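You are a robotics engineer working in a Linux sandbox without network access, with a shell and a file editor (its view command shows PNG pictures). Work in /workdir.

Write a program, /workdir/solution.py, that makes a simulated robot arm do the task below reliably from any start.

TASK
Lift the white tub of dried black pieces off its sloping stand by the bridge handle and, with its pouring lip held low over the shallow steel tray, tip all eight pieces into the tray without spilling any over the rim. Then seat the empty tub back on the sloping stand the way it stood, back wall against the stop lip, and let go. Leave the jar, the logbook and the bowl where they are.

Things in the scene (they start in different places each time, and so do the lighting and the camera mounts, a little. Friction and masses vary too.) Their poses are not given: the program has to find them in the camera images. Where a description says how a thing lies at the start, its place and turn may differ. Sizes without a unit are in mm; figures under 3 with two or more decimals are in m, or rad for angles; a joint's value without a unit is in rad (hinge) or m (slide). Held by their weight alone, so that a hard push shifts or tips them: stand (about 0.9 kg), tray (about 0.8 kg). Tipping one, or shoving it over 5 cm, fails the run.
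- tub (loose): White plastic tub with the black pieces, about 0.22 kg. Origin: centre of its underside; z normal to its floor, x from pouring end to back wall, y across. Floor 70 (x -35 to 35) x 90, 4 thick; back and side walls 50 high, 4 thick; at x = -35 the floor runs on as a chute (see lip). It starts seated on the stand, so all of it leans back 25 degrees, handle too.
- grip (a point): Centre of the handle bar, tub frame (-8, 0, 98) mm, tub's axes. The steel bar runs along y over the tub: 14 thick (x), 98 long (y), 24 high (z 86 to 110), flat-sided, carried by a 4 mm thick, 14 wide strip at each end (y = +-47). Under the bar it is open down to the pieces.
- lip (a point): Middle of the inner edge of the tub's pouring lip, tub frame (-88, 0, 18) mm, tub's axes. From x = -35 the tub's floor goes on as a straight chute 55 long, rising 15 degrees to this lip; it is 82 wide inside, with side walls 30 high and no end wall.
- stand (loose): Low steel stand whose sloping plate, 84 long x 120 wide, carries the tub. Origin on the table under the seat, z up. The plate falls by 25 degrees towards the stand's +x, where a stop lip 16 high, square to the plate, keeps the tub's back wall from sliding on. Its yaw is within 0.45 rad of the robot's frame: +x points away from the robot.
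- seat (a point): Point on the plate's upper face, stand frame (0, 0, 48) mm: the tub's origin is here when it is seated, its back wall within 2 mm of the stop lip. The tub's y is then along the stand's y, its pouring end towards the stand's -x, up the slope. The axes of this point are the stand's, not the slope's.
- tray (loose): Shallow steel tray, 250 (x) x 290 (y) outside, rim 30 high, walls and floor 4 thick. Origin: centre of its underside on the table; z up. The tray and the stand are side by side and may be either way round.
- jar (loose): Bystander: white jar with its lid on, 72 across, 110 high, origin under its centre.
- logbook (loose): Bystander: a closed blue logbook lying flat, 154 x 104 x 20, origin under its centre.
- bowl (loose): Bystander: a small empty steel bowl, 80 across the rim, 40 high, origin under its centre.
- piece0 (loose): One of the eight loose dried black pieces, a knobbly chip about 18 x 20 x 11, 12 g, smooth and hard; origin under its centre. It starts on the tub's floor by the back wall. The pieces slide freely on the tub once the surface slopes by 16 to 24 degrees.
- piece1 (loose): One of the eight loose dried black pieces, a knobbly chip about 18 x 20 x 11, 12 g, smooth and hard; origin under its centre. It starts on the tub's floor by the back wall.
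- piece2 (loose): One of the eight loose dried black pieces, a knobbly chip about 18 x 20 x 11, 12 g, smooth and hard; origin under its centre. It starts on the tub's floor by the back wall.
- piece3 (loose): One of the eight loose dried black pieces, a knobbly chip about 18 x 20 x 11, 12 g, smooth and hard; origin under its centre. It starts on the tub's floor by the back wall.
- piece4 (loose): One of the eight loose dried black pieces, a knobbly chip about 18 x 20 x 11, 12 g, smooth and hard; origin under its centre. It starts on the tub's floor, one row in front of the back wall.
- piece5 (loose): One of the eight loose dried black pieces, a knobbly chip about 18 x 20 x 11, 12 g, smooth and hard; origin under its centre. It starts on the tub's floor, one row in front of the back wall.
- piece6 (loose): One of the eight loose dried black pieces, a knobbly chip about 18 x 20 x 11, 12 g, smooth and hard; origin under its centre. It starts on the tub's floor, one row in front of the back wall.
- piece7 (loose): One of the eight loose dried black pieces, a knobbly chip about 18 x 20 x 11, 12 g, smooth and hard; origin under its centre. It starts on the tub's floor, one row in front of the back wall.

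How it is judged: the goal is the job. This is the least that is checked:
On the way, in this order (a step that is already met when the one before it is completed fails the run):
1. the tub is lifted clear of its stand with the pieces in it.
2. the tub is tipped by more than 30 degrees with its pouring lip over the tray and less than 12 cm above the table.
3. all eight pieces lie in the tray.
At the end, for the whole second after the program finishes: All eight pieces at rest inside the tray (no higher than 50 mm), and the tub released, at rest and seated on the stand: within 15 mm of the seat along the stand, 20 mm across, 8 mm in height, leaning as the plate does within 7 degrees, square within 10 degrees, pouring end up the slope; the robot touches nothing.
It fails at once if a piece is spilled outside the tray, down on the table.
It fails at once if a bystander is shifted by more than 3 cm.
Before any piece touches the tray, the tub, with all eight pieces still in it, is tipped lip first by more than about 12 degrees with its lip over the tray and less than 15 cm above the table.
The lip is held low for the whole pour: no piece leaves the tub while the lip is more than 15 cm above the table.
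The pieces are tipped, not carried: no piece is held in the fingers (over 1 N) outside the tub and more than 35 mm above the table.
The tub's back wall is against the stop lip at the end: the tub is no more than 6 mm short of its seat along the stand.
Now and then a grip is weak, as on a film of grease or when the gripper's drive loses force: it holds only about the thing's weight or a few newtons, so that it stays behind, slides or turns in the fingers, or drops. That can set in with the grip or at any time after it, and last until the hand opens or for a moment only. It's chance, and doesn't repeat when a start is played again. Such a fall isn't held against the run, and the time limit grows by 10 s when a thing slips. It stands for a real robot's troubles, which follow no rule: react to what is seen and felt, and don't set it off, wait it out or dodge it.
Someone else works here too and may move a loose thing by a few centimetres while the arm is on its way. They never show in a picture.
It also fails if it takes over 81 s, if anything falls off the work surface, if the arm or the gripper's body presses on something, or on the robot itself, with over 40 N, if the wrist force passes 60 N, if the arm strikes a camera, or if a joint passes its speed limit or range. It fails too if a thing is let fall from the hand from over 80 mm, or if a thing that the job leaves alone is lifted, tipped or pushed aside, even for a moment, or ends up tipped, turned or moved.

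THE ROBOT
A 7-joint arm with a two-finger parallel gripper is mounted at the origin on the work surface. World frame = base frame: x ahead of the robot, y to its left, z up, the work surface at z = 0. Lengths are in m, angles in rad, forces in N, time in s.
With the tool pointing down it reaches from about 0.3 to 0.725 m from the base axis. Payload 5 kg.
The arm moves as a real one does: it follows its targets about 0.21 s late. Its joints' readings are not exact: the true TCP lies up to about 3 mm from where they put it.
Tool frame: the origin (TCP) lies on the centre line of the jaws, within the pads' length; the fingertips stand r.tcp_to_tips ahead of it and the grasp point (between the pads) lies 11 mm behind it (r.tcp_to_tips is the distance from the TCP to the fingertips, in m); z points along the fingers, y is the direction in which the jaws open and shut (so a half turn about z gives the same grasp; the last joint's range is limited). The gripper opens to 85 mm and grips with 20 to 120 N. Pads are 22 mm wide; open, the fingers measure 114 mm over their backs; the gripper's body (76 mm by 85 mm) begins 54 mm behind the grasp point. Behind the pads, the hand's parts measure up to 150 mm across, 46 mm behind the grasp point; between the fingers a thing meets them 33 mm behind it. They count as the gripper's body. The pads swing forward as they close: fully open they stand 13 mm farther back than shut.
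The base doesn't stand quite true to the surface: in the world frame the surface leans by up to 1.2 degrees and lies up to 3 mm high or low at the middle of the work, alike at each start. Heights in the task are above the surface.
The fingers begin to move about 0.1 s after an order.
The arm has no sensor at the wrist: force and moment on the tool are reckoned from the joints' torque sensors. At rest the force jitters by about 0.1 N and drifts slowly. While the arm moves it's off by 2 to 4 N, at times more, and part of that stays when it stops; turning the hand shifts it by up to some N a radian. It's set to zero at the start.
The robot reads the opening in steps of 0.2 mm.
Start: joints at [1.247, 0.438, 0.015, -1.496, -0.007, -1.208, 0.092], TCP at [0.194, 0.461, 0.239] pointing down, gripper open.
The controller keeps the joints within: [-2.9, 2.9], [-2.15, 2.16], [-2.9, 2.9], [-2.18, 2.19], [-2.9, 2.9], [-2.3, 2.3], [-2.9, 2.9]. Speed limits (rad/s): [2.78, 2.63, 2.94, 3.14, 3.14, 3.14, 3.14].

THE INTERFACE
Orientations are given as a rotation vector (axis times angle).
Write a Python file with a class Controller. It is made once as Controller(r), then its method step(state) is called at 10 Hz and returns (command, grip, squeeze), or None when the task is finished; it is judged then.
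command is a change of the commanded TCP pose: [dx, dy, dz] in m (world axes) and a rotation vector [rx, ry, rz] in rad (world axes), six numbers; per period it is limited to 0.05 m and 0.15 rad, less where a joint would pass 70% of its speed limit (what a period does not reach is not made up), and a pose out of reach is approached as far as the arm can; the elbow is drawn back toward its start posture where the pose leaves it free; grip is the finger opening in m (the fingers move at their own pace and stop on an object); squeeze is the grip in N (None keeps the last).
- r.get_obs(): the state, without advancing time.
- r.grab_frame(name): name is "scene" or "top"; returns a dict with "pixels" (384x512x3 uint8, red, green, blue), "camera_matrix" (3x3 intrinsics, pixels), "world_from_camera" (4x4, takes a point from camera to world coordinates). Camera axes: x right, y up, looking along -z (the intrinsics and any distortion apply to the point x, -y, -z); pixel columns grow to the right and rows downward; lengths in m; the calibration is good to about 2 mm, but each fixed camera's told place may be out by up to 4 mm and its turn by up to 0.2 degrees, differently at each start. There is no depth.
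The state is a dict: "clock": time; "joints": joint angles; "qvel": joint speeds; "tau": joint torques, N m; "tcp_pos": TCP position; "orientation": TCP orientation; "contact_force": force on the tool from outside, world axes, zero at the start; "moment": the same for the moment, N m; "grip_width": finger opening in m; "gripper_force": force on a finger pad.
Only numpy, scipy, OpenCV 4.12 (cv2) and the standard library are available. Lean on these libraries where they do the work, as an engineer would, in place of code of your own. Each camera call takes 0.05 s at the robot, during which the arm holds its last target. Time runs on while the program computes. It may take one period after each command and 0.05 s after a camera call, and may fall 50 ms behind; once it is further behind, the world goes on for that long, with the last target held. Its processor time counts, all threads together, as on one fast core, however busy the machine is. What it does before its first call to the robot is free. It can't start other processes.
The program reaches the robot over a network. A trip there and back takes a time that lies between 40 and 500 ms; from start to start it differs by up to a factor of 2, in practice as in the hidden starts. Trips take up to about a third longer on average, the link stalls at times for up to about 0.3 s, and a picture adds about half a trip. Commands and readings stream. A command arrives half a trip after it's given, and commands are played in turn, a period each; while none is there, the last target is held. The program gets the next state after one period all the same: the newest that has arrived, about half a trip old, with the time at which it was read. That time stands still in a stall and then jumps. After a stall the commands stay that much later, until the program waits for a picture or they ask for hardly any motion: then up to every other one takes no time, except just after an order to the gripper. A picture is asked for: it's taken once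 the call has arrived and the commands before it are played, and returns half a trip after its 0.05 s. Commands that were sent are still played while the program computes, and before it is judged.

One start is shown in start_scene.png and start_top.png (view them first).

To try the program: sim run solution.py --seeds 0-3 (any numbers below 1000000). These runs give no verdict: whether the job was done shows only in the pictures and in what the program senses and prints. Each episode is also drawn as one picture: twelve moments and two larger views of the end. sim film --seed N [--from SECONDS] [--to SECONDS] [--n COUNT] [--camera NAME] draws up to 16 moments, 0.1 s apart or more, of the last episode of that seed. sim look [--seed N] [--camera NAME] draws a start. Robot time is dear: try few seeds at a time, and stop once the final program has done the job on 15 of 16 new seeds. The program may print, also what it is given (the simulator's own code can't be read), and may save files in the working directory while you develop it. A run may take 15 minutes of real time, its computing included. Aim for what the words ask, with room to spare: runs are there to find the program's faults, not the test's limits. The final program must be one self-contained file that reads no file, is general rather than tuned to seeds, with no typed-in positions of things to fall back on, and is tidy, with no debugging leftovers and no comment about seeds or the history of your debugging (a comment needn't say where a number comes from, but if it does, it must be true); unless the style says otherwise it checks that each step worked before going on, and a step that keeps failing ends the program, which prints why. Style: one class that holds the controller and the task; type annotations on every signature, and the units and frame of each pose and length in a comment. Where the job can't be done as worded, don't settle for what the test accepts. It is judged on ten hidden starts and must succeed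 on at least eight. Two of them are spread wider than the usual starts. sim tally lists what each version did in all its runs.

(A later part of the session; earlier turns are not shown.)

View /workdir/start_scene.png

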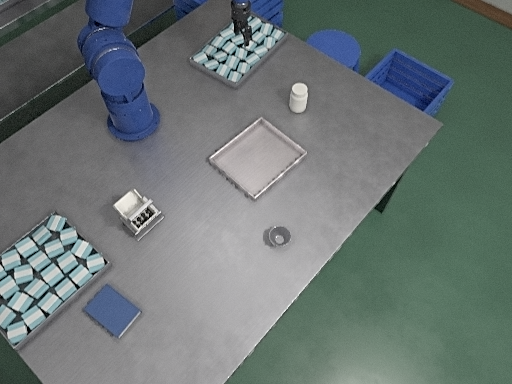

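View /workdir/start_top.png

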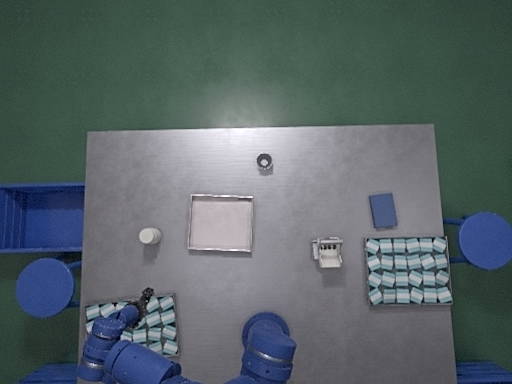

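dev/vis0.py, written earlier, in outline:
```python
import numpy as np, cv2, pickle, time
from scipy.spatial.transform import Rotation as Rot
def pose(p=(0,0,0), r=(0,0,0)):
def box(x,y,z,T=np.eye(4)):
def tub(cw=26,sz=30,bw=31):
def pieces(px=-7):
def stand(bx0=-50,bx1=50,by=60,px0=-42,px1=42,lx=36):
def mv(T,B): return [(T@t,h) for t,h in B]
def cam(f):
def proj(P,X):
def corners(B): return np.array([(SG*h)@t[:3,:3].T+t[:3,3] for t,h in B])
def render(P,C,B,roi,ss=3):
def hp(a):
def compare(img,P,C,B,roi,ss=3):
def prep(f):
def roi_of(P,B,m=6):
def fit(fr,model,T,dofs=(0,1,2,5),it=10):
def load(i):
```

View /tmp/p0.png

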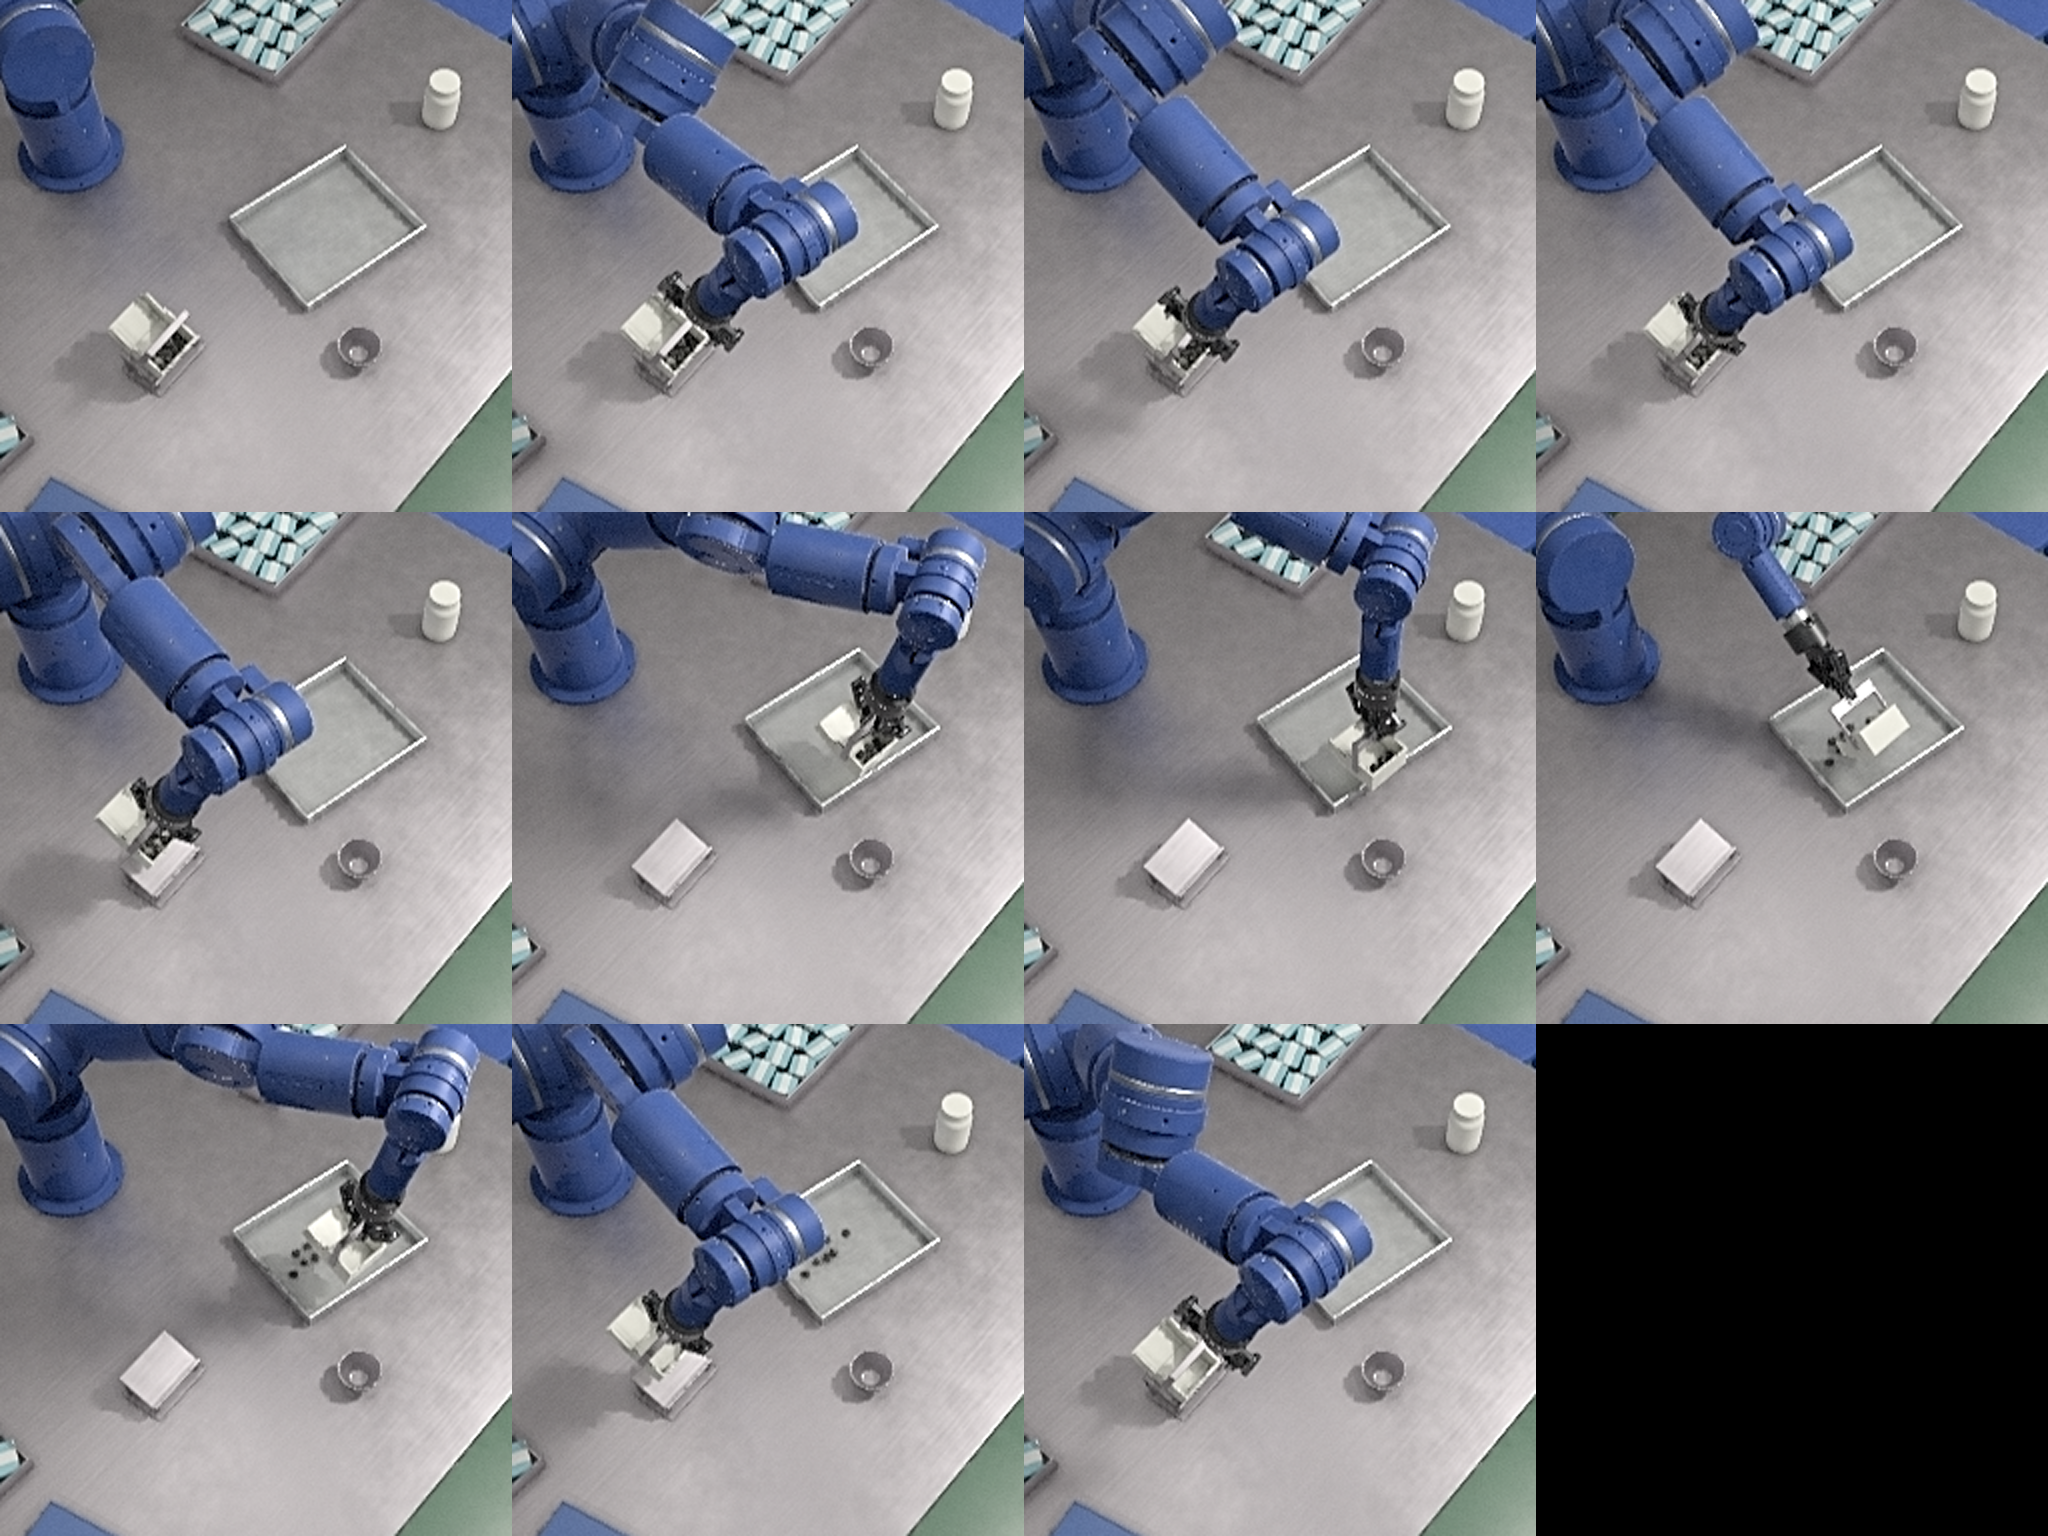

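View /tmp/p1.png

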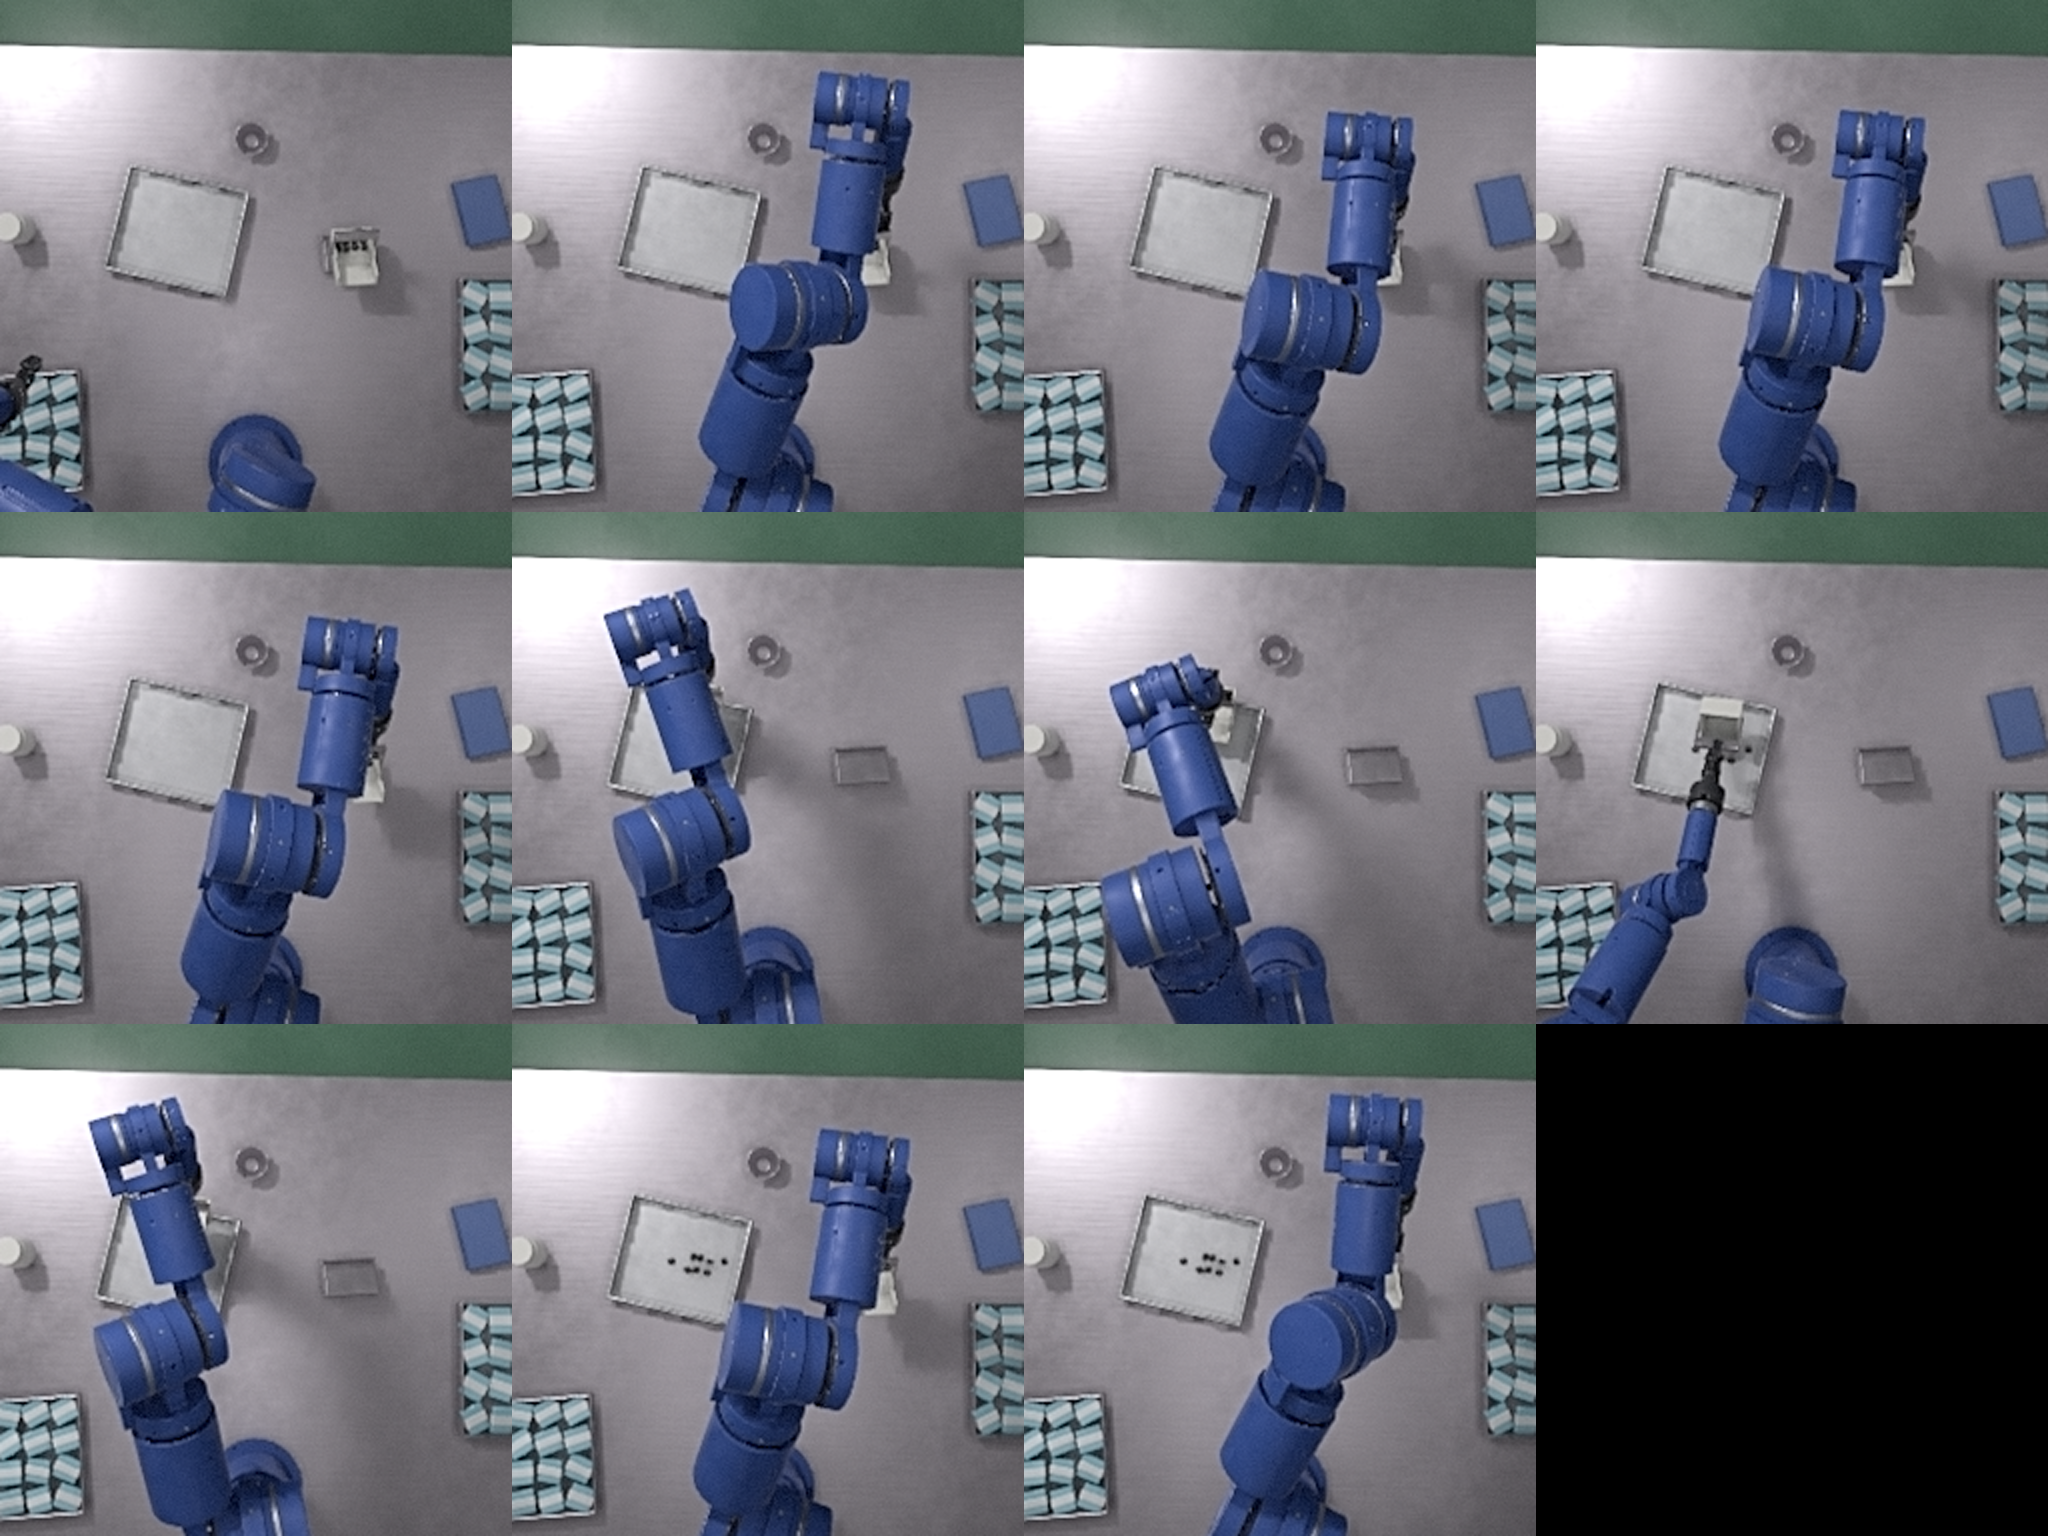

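```bash
cd /workdir; cat > dev/kin.py <<'E'
import pickle,numpy as np
from scipy.spatial.transform import Rotation as Rot
from scipy.optimize import least_squares
np.set_printoptions(precision=4,suppress=True,linewidth=200)
log,pics=pickle.load(open('data/explore.pkl','rb'))
Q=np.array([l[0]['joints'] for l in log]); P=np.array([l[0]['tcp_pos'] for l in log]); R=Rot.from_rotvec([l[0]['orientation'] for l in log])
for i in range(0,len(log),8): print(i,log[i][3],Q[i].round(2),P[i].round(3))
import itertools
best=[]
for sg in itertools.product((1,-1),repeat=7):
    r=Rot.identity(len(Q[::10]))
    for j,a in enumerate('zyzyzyz'): r=r*Rot.from_euler(a,sg[j]*Q[::10,j])
    d=r.inv()*R[::10]; best.append(((d*d.mean().inv()).magnitude().mean(),sg,d.mean().as_rotvec()))
best.sort(key=lambda b:b[0]); print(best[:3])
sg=best[0][1]
r=Rot.identity(len(Q)); Ms=[r.as_matrix()]
for j,a in enumerate('zyzyzyz'): r=r*Rot.from_euler(a,sg[j]*Q[:,j]); Ms.append(r.as_matrix())
A=np.concatenate([m[:,:,[0,2]] for m in (Ms[1],Ms[3],Ms[5],Ms[7])]+[m[:,:,[1]] for m in (Ms[1],Ms[3],Ms[5],Ms[7])],2).reshape(-1,12)
x=np.linalg.lstsq(A,P.ravel(),rcond=None)[0]; print(x,np.abs(A@x-P.ravel()).max())
A=np.concatenate([m[:,:,[2]] for m in (Ms[1],Ms[3],Ms[5],Ms[7])],2).reshape(-1,4)
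x=np.linalg.lstsq(A,P.ravel(),rcond=None)[0]; print(x,np.abs(A@x-P.ravel()).max())
E
python3 dev/kin.py
```

```text
0 go [ 1.25  0.44  0.02 -1.5  -0.01 -1.21  0.09] [0.194 0.46  0.239]
8 go [ 1.23  0.38  0.04 -1.34 -0.01 -1.42  0.1 ] [0.194 0.462 0.319]
16 go [ 1.14  0.27 -0.01 -1.46  0.02 -1.36 -0.1 ] [0.231 0.408 0.331]
24 go [ 0.78  0.15 -0.17 -1.61  0.21 -1.25 -0.84] [0.334 0.263 0.332]
32 go [ 0.25  0.27 -0.21 -1.48  0.43 -1.38 -1.55] [0.428 0.125 0.333]
40 go [ 0.06  0.35 -0.11 -1.39  0.42 -1.46 -1.68] [0.455 0.086 0.326]
48 go [-0.14  0.65  0.02 -1.04  0.15 -1.7  -1.73] [ 0.507 -0.052  0.28 ]
56 go [-0.25  1.1   0.26 -0.34 -0.34 -2.12 -1.84] [ 0.559 -0.195  0.234]
64 down [-0.35  1.09  0.69 -0.38 -0.7  -2.18 -1.79] [ 0.563 -0.207  0.227]
72 down [-0.38  1.01  0.57 -0.63 -0.55 -2.01 -1.73] [ 0.554 -0.207  0.204]
80 down [-0.39  0.97  0.41 -0.87 -0.41 -1.78 -1.72] [ 0.527 -0.212  0.151]
88 w [-0.36  0.97  0.34 -0.91 -0.36 -1.72 -1.74] [ 0.521 -0.21   0.139]
96 w [-0.35  0.98  0.3  -0.89 -0.33 -1.72 -1.75] [ 0.522 -0.21   0.137]
104 close [-0.34  0.99  0.27 -0.88 -0.32 -1.72 -1.77] [ 0.522 -0.21   0.137]
112 close [-0.33  0.99  0.25 -0.88 -0.31 -1.72 -1.77] [ 0.521 -0.21   0.137]
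120 lift [-0.32  0.99  0.24 -0.87 -0.3  -1.72 -1.78] [ 0.522 -0.21   0.138]
128 lift [-0.32  0.93  0.23 -0.84 -0.29 -1.82 -1.8 ] [ 0.514 -0.21   0.193]
136 lift [-0.32  0.92  0.23 -0.82 -0.28 -1.84 -1.81] [ 0.511 -0.21   0.207]
144 carry [-0.31  0.92  0.23 -0.82 -0.27 -1.84 -1.79] [ 0.514 -0.203  0.207]
152 carry [-0.15  0.9   0.24 -0.84 -0.19 -1.8  -1.55] [ 0.547 -0.088  0.2  ]
160 carry [ 0.08  0.97  0.33 -0.65 -0.18 -1.81 -1.22] [0.606 0.09  0.193]
168 carry [ 0.16  1.07  0.45 -0.45 -0.27 -1.89 -1.09] [0.626 0.161 0.183]
176 tip [ 0.15  1.05  0.47 -0.51 -0.28 -1.85 -1.08] [0.625 0.165 0.18 ]
184 tip [ 0.21  0.8   0.22 -1.11 -0.15 -1.28 -1.06] [0.611 0.16  0.151]
192 tip [ 0.24  0.77  0.17 -1.19 -0.14 -1.18 -1.06] [0.61  0.163 0.145]
200 tip [ 0.45  0.62 -0.04 -1.59 -0.17 -0.69 -0.94] [0.585 0.166 0.141]
208 tip [ 0.89  0.66 -0.48 -1.9  -0.24 -0.19 -0.67] [0.559 0.169 0.151]
216 tip [ 1.32  0.99 -0.83 -2.09  0.13  0.24 -0.64] [0.527 0.173 0.152]
224 tip [ 1.41  1.11 -0.84 -2.13  0.4   0.36 -0.77] [0.514 0.17  0.15 ]
232 untip [ 1.38  1.05 -0.82 -2.1   0.45  0.31 -0.87] [0.516 0.17  0.148]
240 untip [ 0.94  0.68 -0.58 -1.76  0.14 -0.35 -1.03] [0.559 0.169 0.17 ]
248 untip [ 0.45  0.74 -0.17 -1.21  0.08 -1.09 -1.17] [0.602 0.166 0.185]
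256 untip [ 0.26  0.93  0.1  -0.71 -0.02 -1.62 -1.15] [0.62  0.164 0.2  ]
264 back [ 0.2   1.11  0.42 -0.3  -0.26 -1.99 -1.11] [0.625 0.16  0.204]
272 back [ 0.1   1.01  0.38 -0.55 -0.21 -1.88 -1.18] [0.611 0.113 0.204]
280 back [-0.12  0.9   0.29 -0.81 -0.19 -1.82 -1.49] [ 0.56  -0.053  0.206]
288 back [-0.3   0.9   0.25 -0.84 -0.28 -1.83 -1.77] [ 0.517 -0.194  0.208]
296 hover [-0.32  0.92  0.24 -0.82 -0.29 -1.84 -1.8 ] [ 0.511 -0.211  0.207]
304 hover [-0.32  0.94  0.23 -0.84 -0.28 -1.8  -1.8 ] [ 0.513 -0.212  0.186]
312 hover [-0.31  0.98  0.22 -0.87 -0.28 -1.74 -1.79] [ 0.518 -0.211  0.15 ]
320 seat [-0.31  0.98  0.21 -0.87 -0.28 -1.74 -1.79] [ 0.518 -0.21   0.149]
328 seat [-0.31  0.98  0.21 -0.88 -0.27 -1.72 -1.79] [ 0.517 -0.211  0.146]
336 seat [-0.31  0.98  0.2  -0.89 -0.27 -1.71 -1.79] [ 0.515 -0.211  0.142]
344 seat [-0.31  0.98  0.2  -0.9  -0.27 -1.7  -1.79] [ 0.514 -0.212  0.14 ]
352 unload [-0.31  0.98  0.2  -0.9  -0.27 -1.7  -1.79] [ 0.514 -0.212  0.14 ]
360 slide [-0.31  0.98  0.2  -0.9  -0.27 -1.7  -1.79] [ 0.514 -0.212  0.14 ]
368 slide [-0.31  0.99  0.2  -0.88 -0.27 -1.71 -1.79] [ 0.517 -0.212  0.139]
376 slide [-0.31  1.    0.21 -0.86 -0.27 -1.72 -1.79] [ 0.521 -0.21   0.137]
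384 slide [-0.31  1.01  0.21 -0.84 -0.28 -1.73 -1.79] [ 0.523 -0.21   0.137]
392 open [-0.31  1.01  0.21 -0.84 -0.28 -1.73 -1.79] [ 0.524 -0.21   0.137]
400 open [-0.31  1.01  0.21 -0.84 -0.28 -1.73 -1.79] [ 0.524 -0.21   0.135]
408 open [-0.3   1.03  0.25 -0.71 -0.31 -1.85 -1.79] [ 0.539 -0.209  0.167]
416 open [-0.4   1.11  1.03 -0.36 -0.98 -2.26 -1.78] [ 0.571 -0.198  0.224]
[(np.float64(4.3537121490867307e-16), (1, 1, 1, -1, 1, -1, 1), array([-0.    , -0.    ,  3.1411])), (np.float64(0.23867601028683388), (-1, 1, -1, -1, -1, -1, -1), array([-0.    ,  0.0017,  0.0154])), (np.float64(0.3655779993016351), (1, 1, 1, -1, -1, -1, 1), array([-0.5484, -0.0576, -2.9591]))]
[ 0.      0.331  -0.      0.4201  0.      0.3407  0.      0.3508  0.0998 -0.0827 -0.0598  0.    ] 1.3322676295501878e-15
[0.2963 0.4574 0.3205 0.3498] 0.10611070685354088
```

```bash
cd /workdir; cat > dev/kin2.py <<'E'
import pickle,numpy as np,sys
sys.path.insert(0,'dev')
from vis0 import pose,SEAT
from scipy.spatial.transform import Rotation as Rot
np.set_printoptions(precision=3,suppress=True,linewidth=200)
for i,T in enumerate(pickle.load(open('data/fits0.pkl','rb'))):
    T=T.copy();T[2,3]=0; t=T@SEAT; out=[]
    g=(t@[-.008,0,.094,1])[:3]
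    for p in (25,15,10,5,0):
        z=T[:3,:3]@[np.sin(np.radians(p)),0,np.cos(np.radians(p))]
        out.append(np.linalg.norm(g+.3508*z-[0,0,.331]))
    print(i,round(np.hypot(*g[:2]),3),np.array(out))
log,pics=pickle.load(open('data/explore.pkl','rb'))
F=np.array([l[0]['contact_force'] for l in log]);M=np.array([l[0]['moment'] for l in log]);R=Rot.from_rotvec([l[0]['orientation'] for l in log]).as_matrix()
for d in (0,.04,.06,.07,.08,.1,.12):
    Mw=M+np.cross(d*R[:,:,2],F); print(d,np.diff(Mw[296:336],axis=0).std(0),np.diff(Mw[5:100],axis=0).std(0))
Mw=M+np.cross(.075*R[:,:,2],F); Mt=np.einsum('nij,ni->nj',R,Mw)
for i in list(range(0,len(log),6)): print(i,log[i][3],Mt[i],log[i][0]['tau'][4:],np.degrees(np.arcsin(-R[i,0,2])).round(0))
E
python3 dev/kin2.py
```

```text
0 0.608 [0.725 0.687 0.667 0.647 0.628]
1 0.644 [0.775 0.731 0.709 0.686 0.663]
2 0.67 [0.796 0.754 0.732 0.71  0.688]
3 0.562 [0.709 0.661 0.636 0.61  0.584]
4 0.578 [0.71  0.667 0.644 0.622 0.599]
5 0.686 [0.843 0.79  0.762 0.733 0.704]
6 0.695 [0.835 0.788 0.763 0.738 0.713]
7 0.653 [0.788 0.743 0.719 0.696 0.672]
8 0.643 [0.797 0.745 0.718 0.69  0.662]
9 0.65 [0.799 0.749 0.723 0.696 0.669]
10 0.702 [0.84  0.794 0.769 0.744 0.719]
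11 0.553 [0.693 0.647 0.623 0.599 0.574]
0 [0.055 0.049 0.036] [0.065 0.055 0.049]
0.04 [0.077 0.077 0.044] [0.093 0.091 0.059]
0.06 [0.088 0.091 0.048] [0.108 0.109 0.064]
0.07 [0.093 0.098 0.05 ] [0.116 0.117 0.066]
0.08 [0.099 0.105 0.052] [0.123 0.126 0.069]
0.1 [0.11  0.118 0.057] [0.139 0.144 0.074]
0.12 [0.121 0.132 0.061] [0.154 0.163 0.08 ]
0 go [-0.005 -0.001  0.006] [-1.099 -0.036  0.006] 0.0
6 go [-0.03  -0.071  0.008] [-5.503 -5.459  0.872] 0.0
12 go [ 0.164 -0.194 -0.016] [ 3.234  6.095 -0.994] -0.0
18 go [-0.004 -0.228  0.026] [ 3.78   5.677 -1.201] -1.0
24 go [-0.042 -0.322  0.025] [ 4.569  3.084 -1.244] -1.0
30 go [ 0.033 -0.44   0.007] [ 4.461 -5.013 -0.975] -1.0
36 go [ 0.048 -0.289 -0.027] [ 4.107 -4.986 -0.79 ] -1.0
42 go [-0.023 -0.317  0.009] [-4.979 -5.718 -0.88 ] 3.0
48 go [-0.007 -0.41  -0.026] [-5.768 -6.244 -0.848] 13.0
54 go [-0.301 -0.247  0.023] [-6.987 -7.205 -0.957] 22.0
60 go [-0.295 -0.105 -0.015] [-5.54  -1.129  0.866] 25.0
66 down [-0.132 -0.278 -0.012] [5.085 4.209 0.906] 25.0
72 down [-0.398 -0.149  0.041] [3.361 3.884 0.81 ] 25.0
78 down [-0.483  0.063  0.055] [2.759 3.539 0.705] 25.0
84 down [-0.185 -0.164 -0.023] [ 3.15   3.797 -0.832] 25.0
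90 w [-0.259 -0.058  0.001] [ 3.097  3.785 -0.844] 25.0
96 w [-0.252 -0.17   0.008] [ 3.11   3.462 -0.856] 25.0
102 close [-0.276 -0.156  0.01 ] [ 3.048  3.43  -0.854] 25.0
108 close [-0.906 -0.104  0.022] [ 2.711  3.199 -0.866] 25.0
114 close [-0.888 -0.13   0.021] [ 2.642  3.978 -0.865] 25.0
120 lift [-1.089 -0.275  0.07 ] [ 2.718 -8.176 -0.964] 25.0
126 lift [-0.885 -0.248  0.038] [ 2.87  -7.444 -0.908] 25.0
132 lift [-0.68  -0.244 -0.005] [ 2.716 -6.93  -0.84 ] 25.0
138 lift [-0.707 -0.212 -0.006] [ 2.76  -7.004 -0.851] 25.0
144 carry [-0.722 -0.238  0.004] [ 3.031 -1.241  0.916] 25.0
150 carry [-0.751 -0.202  0.028] [3.241 3.2   0.979] 23.0
156 carry [-0.509 -0.296  0.011] [3.382 2.293 0.972] 19.0
162 carry [-0.56  -0.177  0.04 ] [-5.452 -6.442  0.841] 15.0
168 carry [-0.503 -0.055  0.022] [-5.27  -6.185  0.821] 15.0
174 tip [-0.539 -0.034 -0.003] [-3.967  1.381  0.848] 15.0
180 tip [-0.344 -0.098  0.01 ] [3.35  5.248 0.839] 9.0
186 tip [-0.049 -0.049  0.028] [2.929 4.648 0.83 ] 0.0
192 tip [-0.077 -0.03  -0.003] [3.036 5.957 0.698] -1.0
198 tip [ 0.441 -0.309 -0.011] [-6.097  6.922  0.944] -12.0
204 tip [ 0.652 -0.078  0.024] [-5.968  7.12   0.961] -24.0
210 tip [ 1.03  -0.062 -0.059] [4.838 7.369 0.873] -36.0
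216 tip [ 1.349 -0.105 -0.082] [ 5.932  7.76  -0.83 ] -47.0
222 tip [ 1.303  0.107 -0.077] [ 5.106  7.146 -0.825] -54.0
228 untip [ 1.465 -0.228 -0.074] [ 4.719 -1.937 -0.82 ] -54.0
234 untip [ 1.228 -0.036 -0.052] [-5.496 -3.71  -0.881] -48.0
240 untip [ 0.94  -0.125 -0.06 ] [-5.675 -3.947 -0.873] -30.0
246 untip [ 0.255 -0.292  0.025] [-5.686 -5.172 -0.882] -13.0
252 untip [-0.018 -0.076 -0.   ] [-6.007 -5.996  1.062] 1.0
258 untip [-0.319 -0.113  0.017] [-6.402 -6.516  0.834] 11.0
264 back [-0.418 -0.142  0.007] [-5.043  4.657  0.834] 15.0
270 back [-0.318 -0.015 -0.031] [ 3.538  4.368 -0.931] 16.0
276 back [-0.468 -0.127  0.011] [ 3.112  3.788 -1.011] 18.0
282 back [-0.61  -0.167  0.021] [-5.916  0.56  -0.992] 22.0
288 back [-0.56  -0.196 -0.006] [-5.901 -6.767 -0.853] 24.0
294 back [-0.718  0.133  0.011] [-5.794 -6.929 -0.861] 25.0
300 hover [-0.825 -0.022  0.064] [ 2.484 -0.807 -0.681] 25.0
306 hover [-0.662 -0.324  0.026] [2.889 3.262 0.829] 25.0
312 hover [-0.56  -0.131 -0.015] [2.765 3.408 0.854] 25.0
318 seat [-0.682 -0.151  0.019] [2.882 3.216 0.044] 25.0
324 seat [-0.556  0.045 -0.028] [ 2.519  3.515 -0.827] 25.0
330 seat [-0.755  0.012  0.031] [ 2.563  3.154 -0.854] 25.0
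336 seat [-0.791 -0.178  0.05 ] [ 2.804  3.014 -0.798] 25.0
342 seat [ 1.361  0.34  -0.028] [ 5.751  6.137 -0.671] 25.0
348 unload [ 1.382  0.184 -0.038] [ 5.835  6.078 -0.853] 25.0
354 unload [1.28  0.341 0.011] [ 5.046  1.716 -0.798] 25.0
360 slide [1.302 0.342 0.016] [ 5.385  1.453 -0.878] 25.0
366 slide [-0.517 -0.142 -0.024] [ 1.74  -6.99  -0.313] 25.0
372 slide [-0.638 -0.16  -0.004] [-5.85  -6.912  0.84 ] 25.0
378 slide [-0.005 -0.092  0.021] [-5.736 -6.053  0.901] 25.0
384 slide [ 2.289  0.212 -0.027] [-4.87  -3.159  1.016] 25.0
390 open [ 2.183  0.191 -0.018] [-4.914 -3.305  1.062] 25.0
396 open [-0.146 -0.15  -0.031] [-2.968  2.299  0.819] 25.0
402 open [-0.07  -0.135 -0.049] [-1.142  4.312  0.848] 25.0
408 open [-0.163 -0.325 -0.015] [-6.184 -7.192 -0.851] 25.0
414 open [-0.375 -0.026  0.025] [-6.797 -6.401  0.879] 25.0
```

```bash
cd /workdir; sed -i 's/for d in (0,.04,.06,.07,.08,.1,.12)/for d in (0,-.04,-.06,-.07,-.08,-.1,-.12)/; s/cross(.075/cross(-.075/; s/range(0,len(log),6)/range(0,len(log),10)/; s/log\[i\]\[0\]\[.tau.\]\[4:\]/F[i].round(1)/' dev/kin2.py; python3 dev/kin2.py | tail -n +13
```

```text
0 [0.055 0.049 0.036] [0.065 0.055 0.049]
-0.04 [0.035 0.023 0.031] [0.043 0.023 0.042]
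-0.06 [0.027 0.013 0.029] [0.038 0.017 0.039]
-0.07 [0.025 0.011 0.029] [0.038 0.02  0.038]
-0.08 [0.023 0.014 0.028] [0.039 0.026 0.037]
-0.1 [0.023 0.024 0.028] [0.046 0.041 0.035]
-0.12 [0.029 0.037 0.03 ] [0.057 0.058 0.035]
0 go [-0.005 -0.001  0.006] [0. 0. 0.] 0.0
10 go [ 0.007 -0.041  0.03 ] [-0.3 -1.4 -1.4] 0.0
20 go [-0.001 -0.157 -0.02 ] [-0.6  0.3 -1.9] -1.0
30 go [ 0.014 -0.303  0.007] [-0.1 -0.1 -2.3] -1.0
40 go [-0.026 -0.255 -0.052] [-1.3 -0.5 -0.8] 1.0
50 go [-0.163 -0.157  0.008] [-0.7 -0.8 -2. ] 16.0
60 go [-0.276 -0.116 -0.015] [-1.2  0.  -2.9] 25.0
70 down [-0.261 -0.13   0.024] [-1.1 -0.4 -3. ] 25.0
80 down [-0.279 -0.067  0.043] [-0.2 -0.9 -2.2] 25.0
90 w [-0.284 -0.028  0.001] [-0.5 -0.2 -0.7] 25.0
100 close [-0.273 -0.067 -0.001] [-0.7 -0.4 -1.5] 25.0
110 close [-0.617 -0.094  0.02 ] [ 0.1 -0.1 -4.5] 25.0
120 lift [-0.582 -0.164  0.07 ] [ 0.3 -0.7 -7.5] 25.0
130 lift [-0.528 -0.116 -0.051] [-2.5 -0.2 -5.2] 25.0
140 carry [-0.518 -0.052  0.034] [ 0.2 -1.2 -5.1] 25.0
150 carry [-0.476 -0.051  0.028] [-0.1 -1.1 -5. ] 23.0
160 carry [-0.337 -0.068 -0.011] [-0.8 -0.6 -5.5] 16.0
170 carry [-0.307 -0.081 -0.001] [-1.  -1.  -5.9] 15.0
180 tip [-0.162 -0.123  0.01 ] [ 0.3  0.1 -6.1] 9.0
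190 tip [ 0.014 -0.011  0.024] [ 0.1 -1.1 -3.9] -0.0
200 tip [ 0.35 -0.06 -0.03] [-0.2  0.4 -4.8] -16.0
210 tip [ 0.626 -0.043 -0.059] [-0.5 -0.  -3.9] -36.0
220 tip [ 0.879 -0.047 -0.089] [-0.4  0.2 -5.1] -53.0
230 untip [ 0.878 -0.007 -0.077] [-0.7 -0.4 -4.2] -54.0
240 untip [ 0.521 -0.018 -0.06 ] [-1.2 -0.6 -3.7] -30.0
250 untip [ 0.025 -0.053  0.019] [ 1.  -1.4 -4.5] -2.0
260 untip [-0.243 -0.071 -0.02 ] [-1.3 -1.3 -4.2] 13.0
270 back [-0.312 -0.041 -0.031] [-1.   0.3 -3.8] 16.0
280 back [-0.394 -0.073  0.014] [-0.1 -0.1 -4.1] 21.0
290 back [-0.476 -0.06  -0.005] [-1.1 -0.9 -3.9] 25.0
300 hover [-0.452 -0.08   0.064] [ 0.4  0.4 -4.9] 25.0
310 hover [-0.474 -0.078  0.015] [-1.2 -0.1 -4.5] 25.0
320 seat [-0.471 -0.025  0.021] [-0.2 -0.9 -3.8] 25.0
330 seat [-0.472 -0.028  0.031] [ 0.4  0.3 -3.6] 25.0
340 seat [-0.26   0.336 -0.085] [ 4.   2.2 21.2] 25.0
350 unload [ 0.12   0.334 -0.051] [10.6  0.6 41.2] 25.0
360 slide [0.131 0.333 0.016] [10.6  1.  41.1] 25.0
370 slide [-0.496 -0.059 -0.022] [-1.1 -0.1 -2.8] 25.0
380 slide [ 0.296  0.033 -0.017] [-3.4 -2.1  1.4] 25.0
390 open [ 0.986  0.087 -0.018] [-4.9  0.3  8.4] 25.0
400 open [-0.289 -0.078 -0.043] [-2.1 -0.7 -1.3] 25.0
410 open [-0.266 -0.074 -0.006] [-1.1 -0.6 -2.1] 25.0
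```

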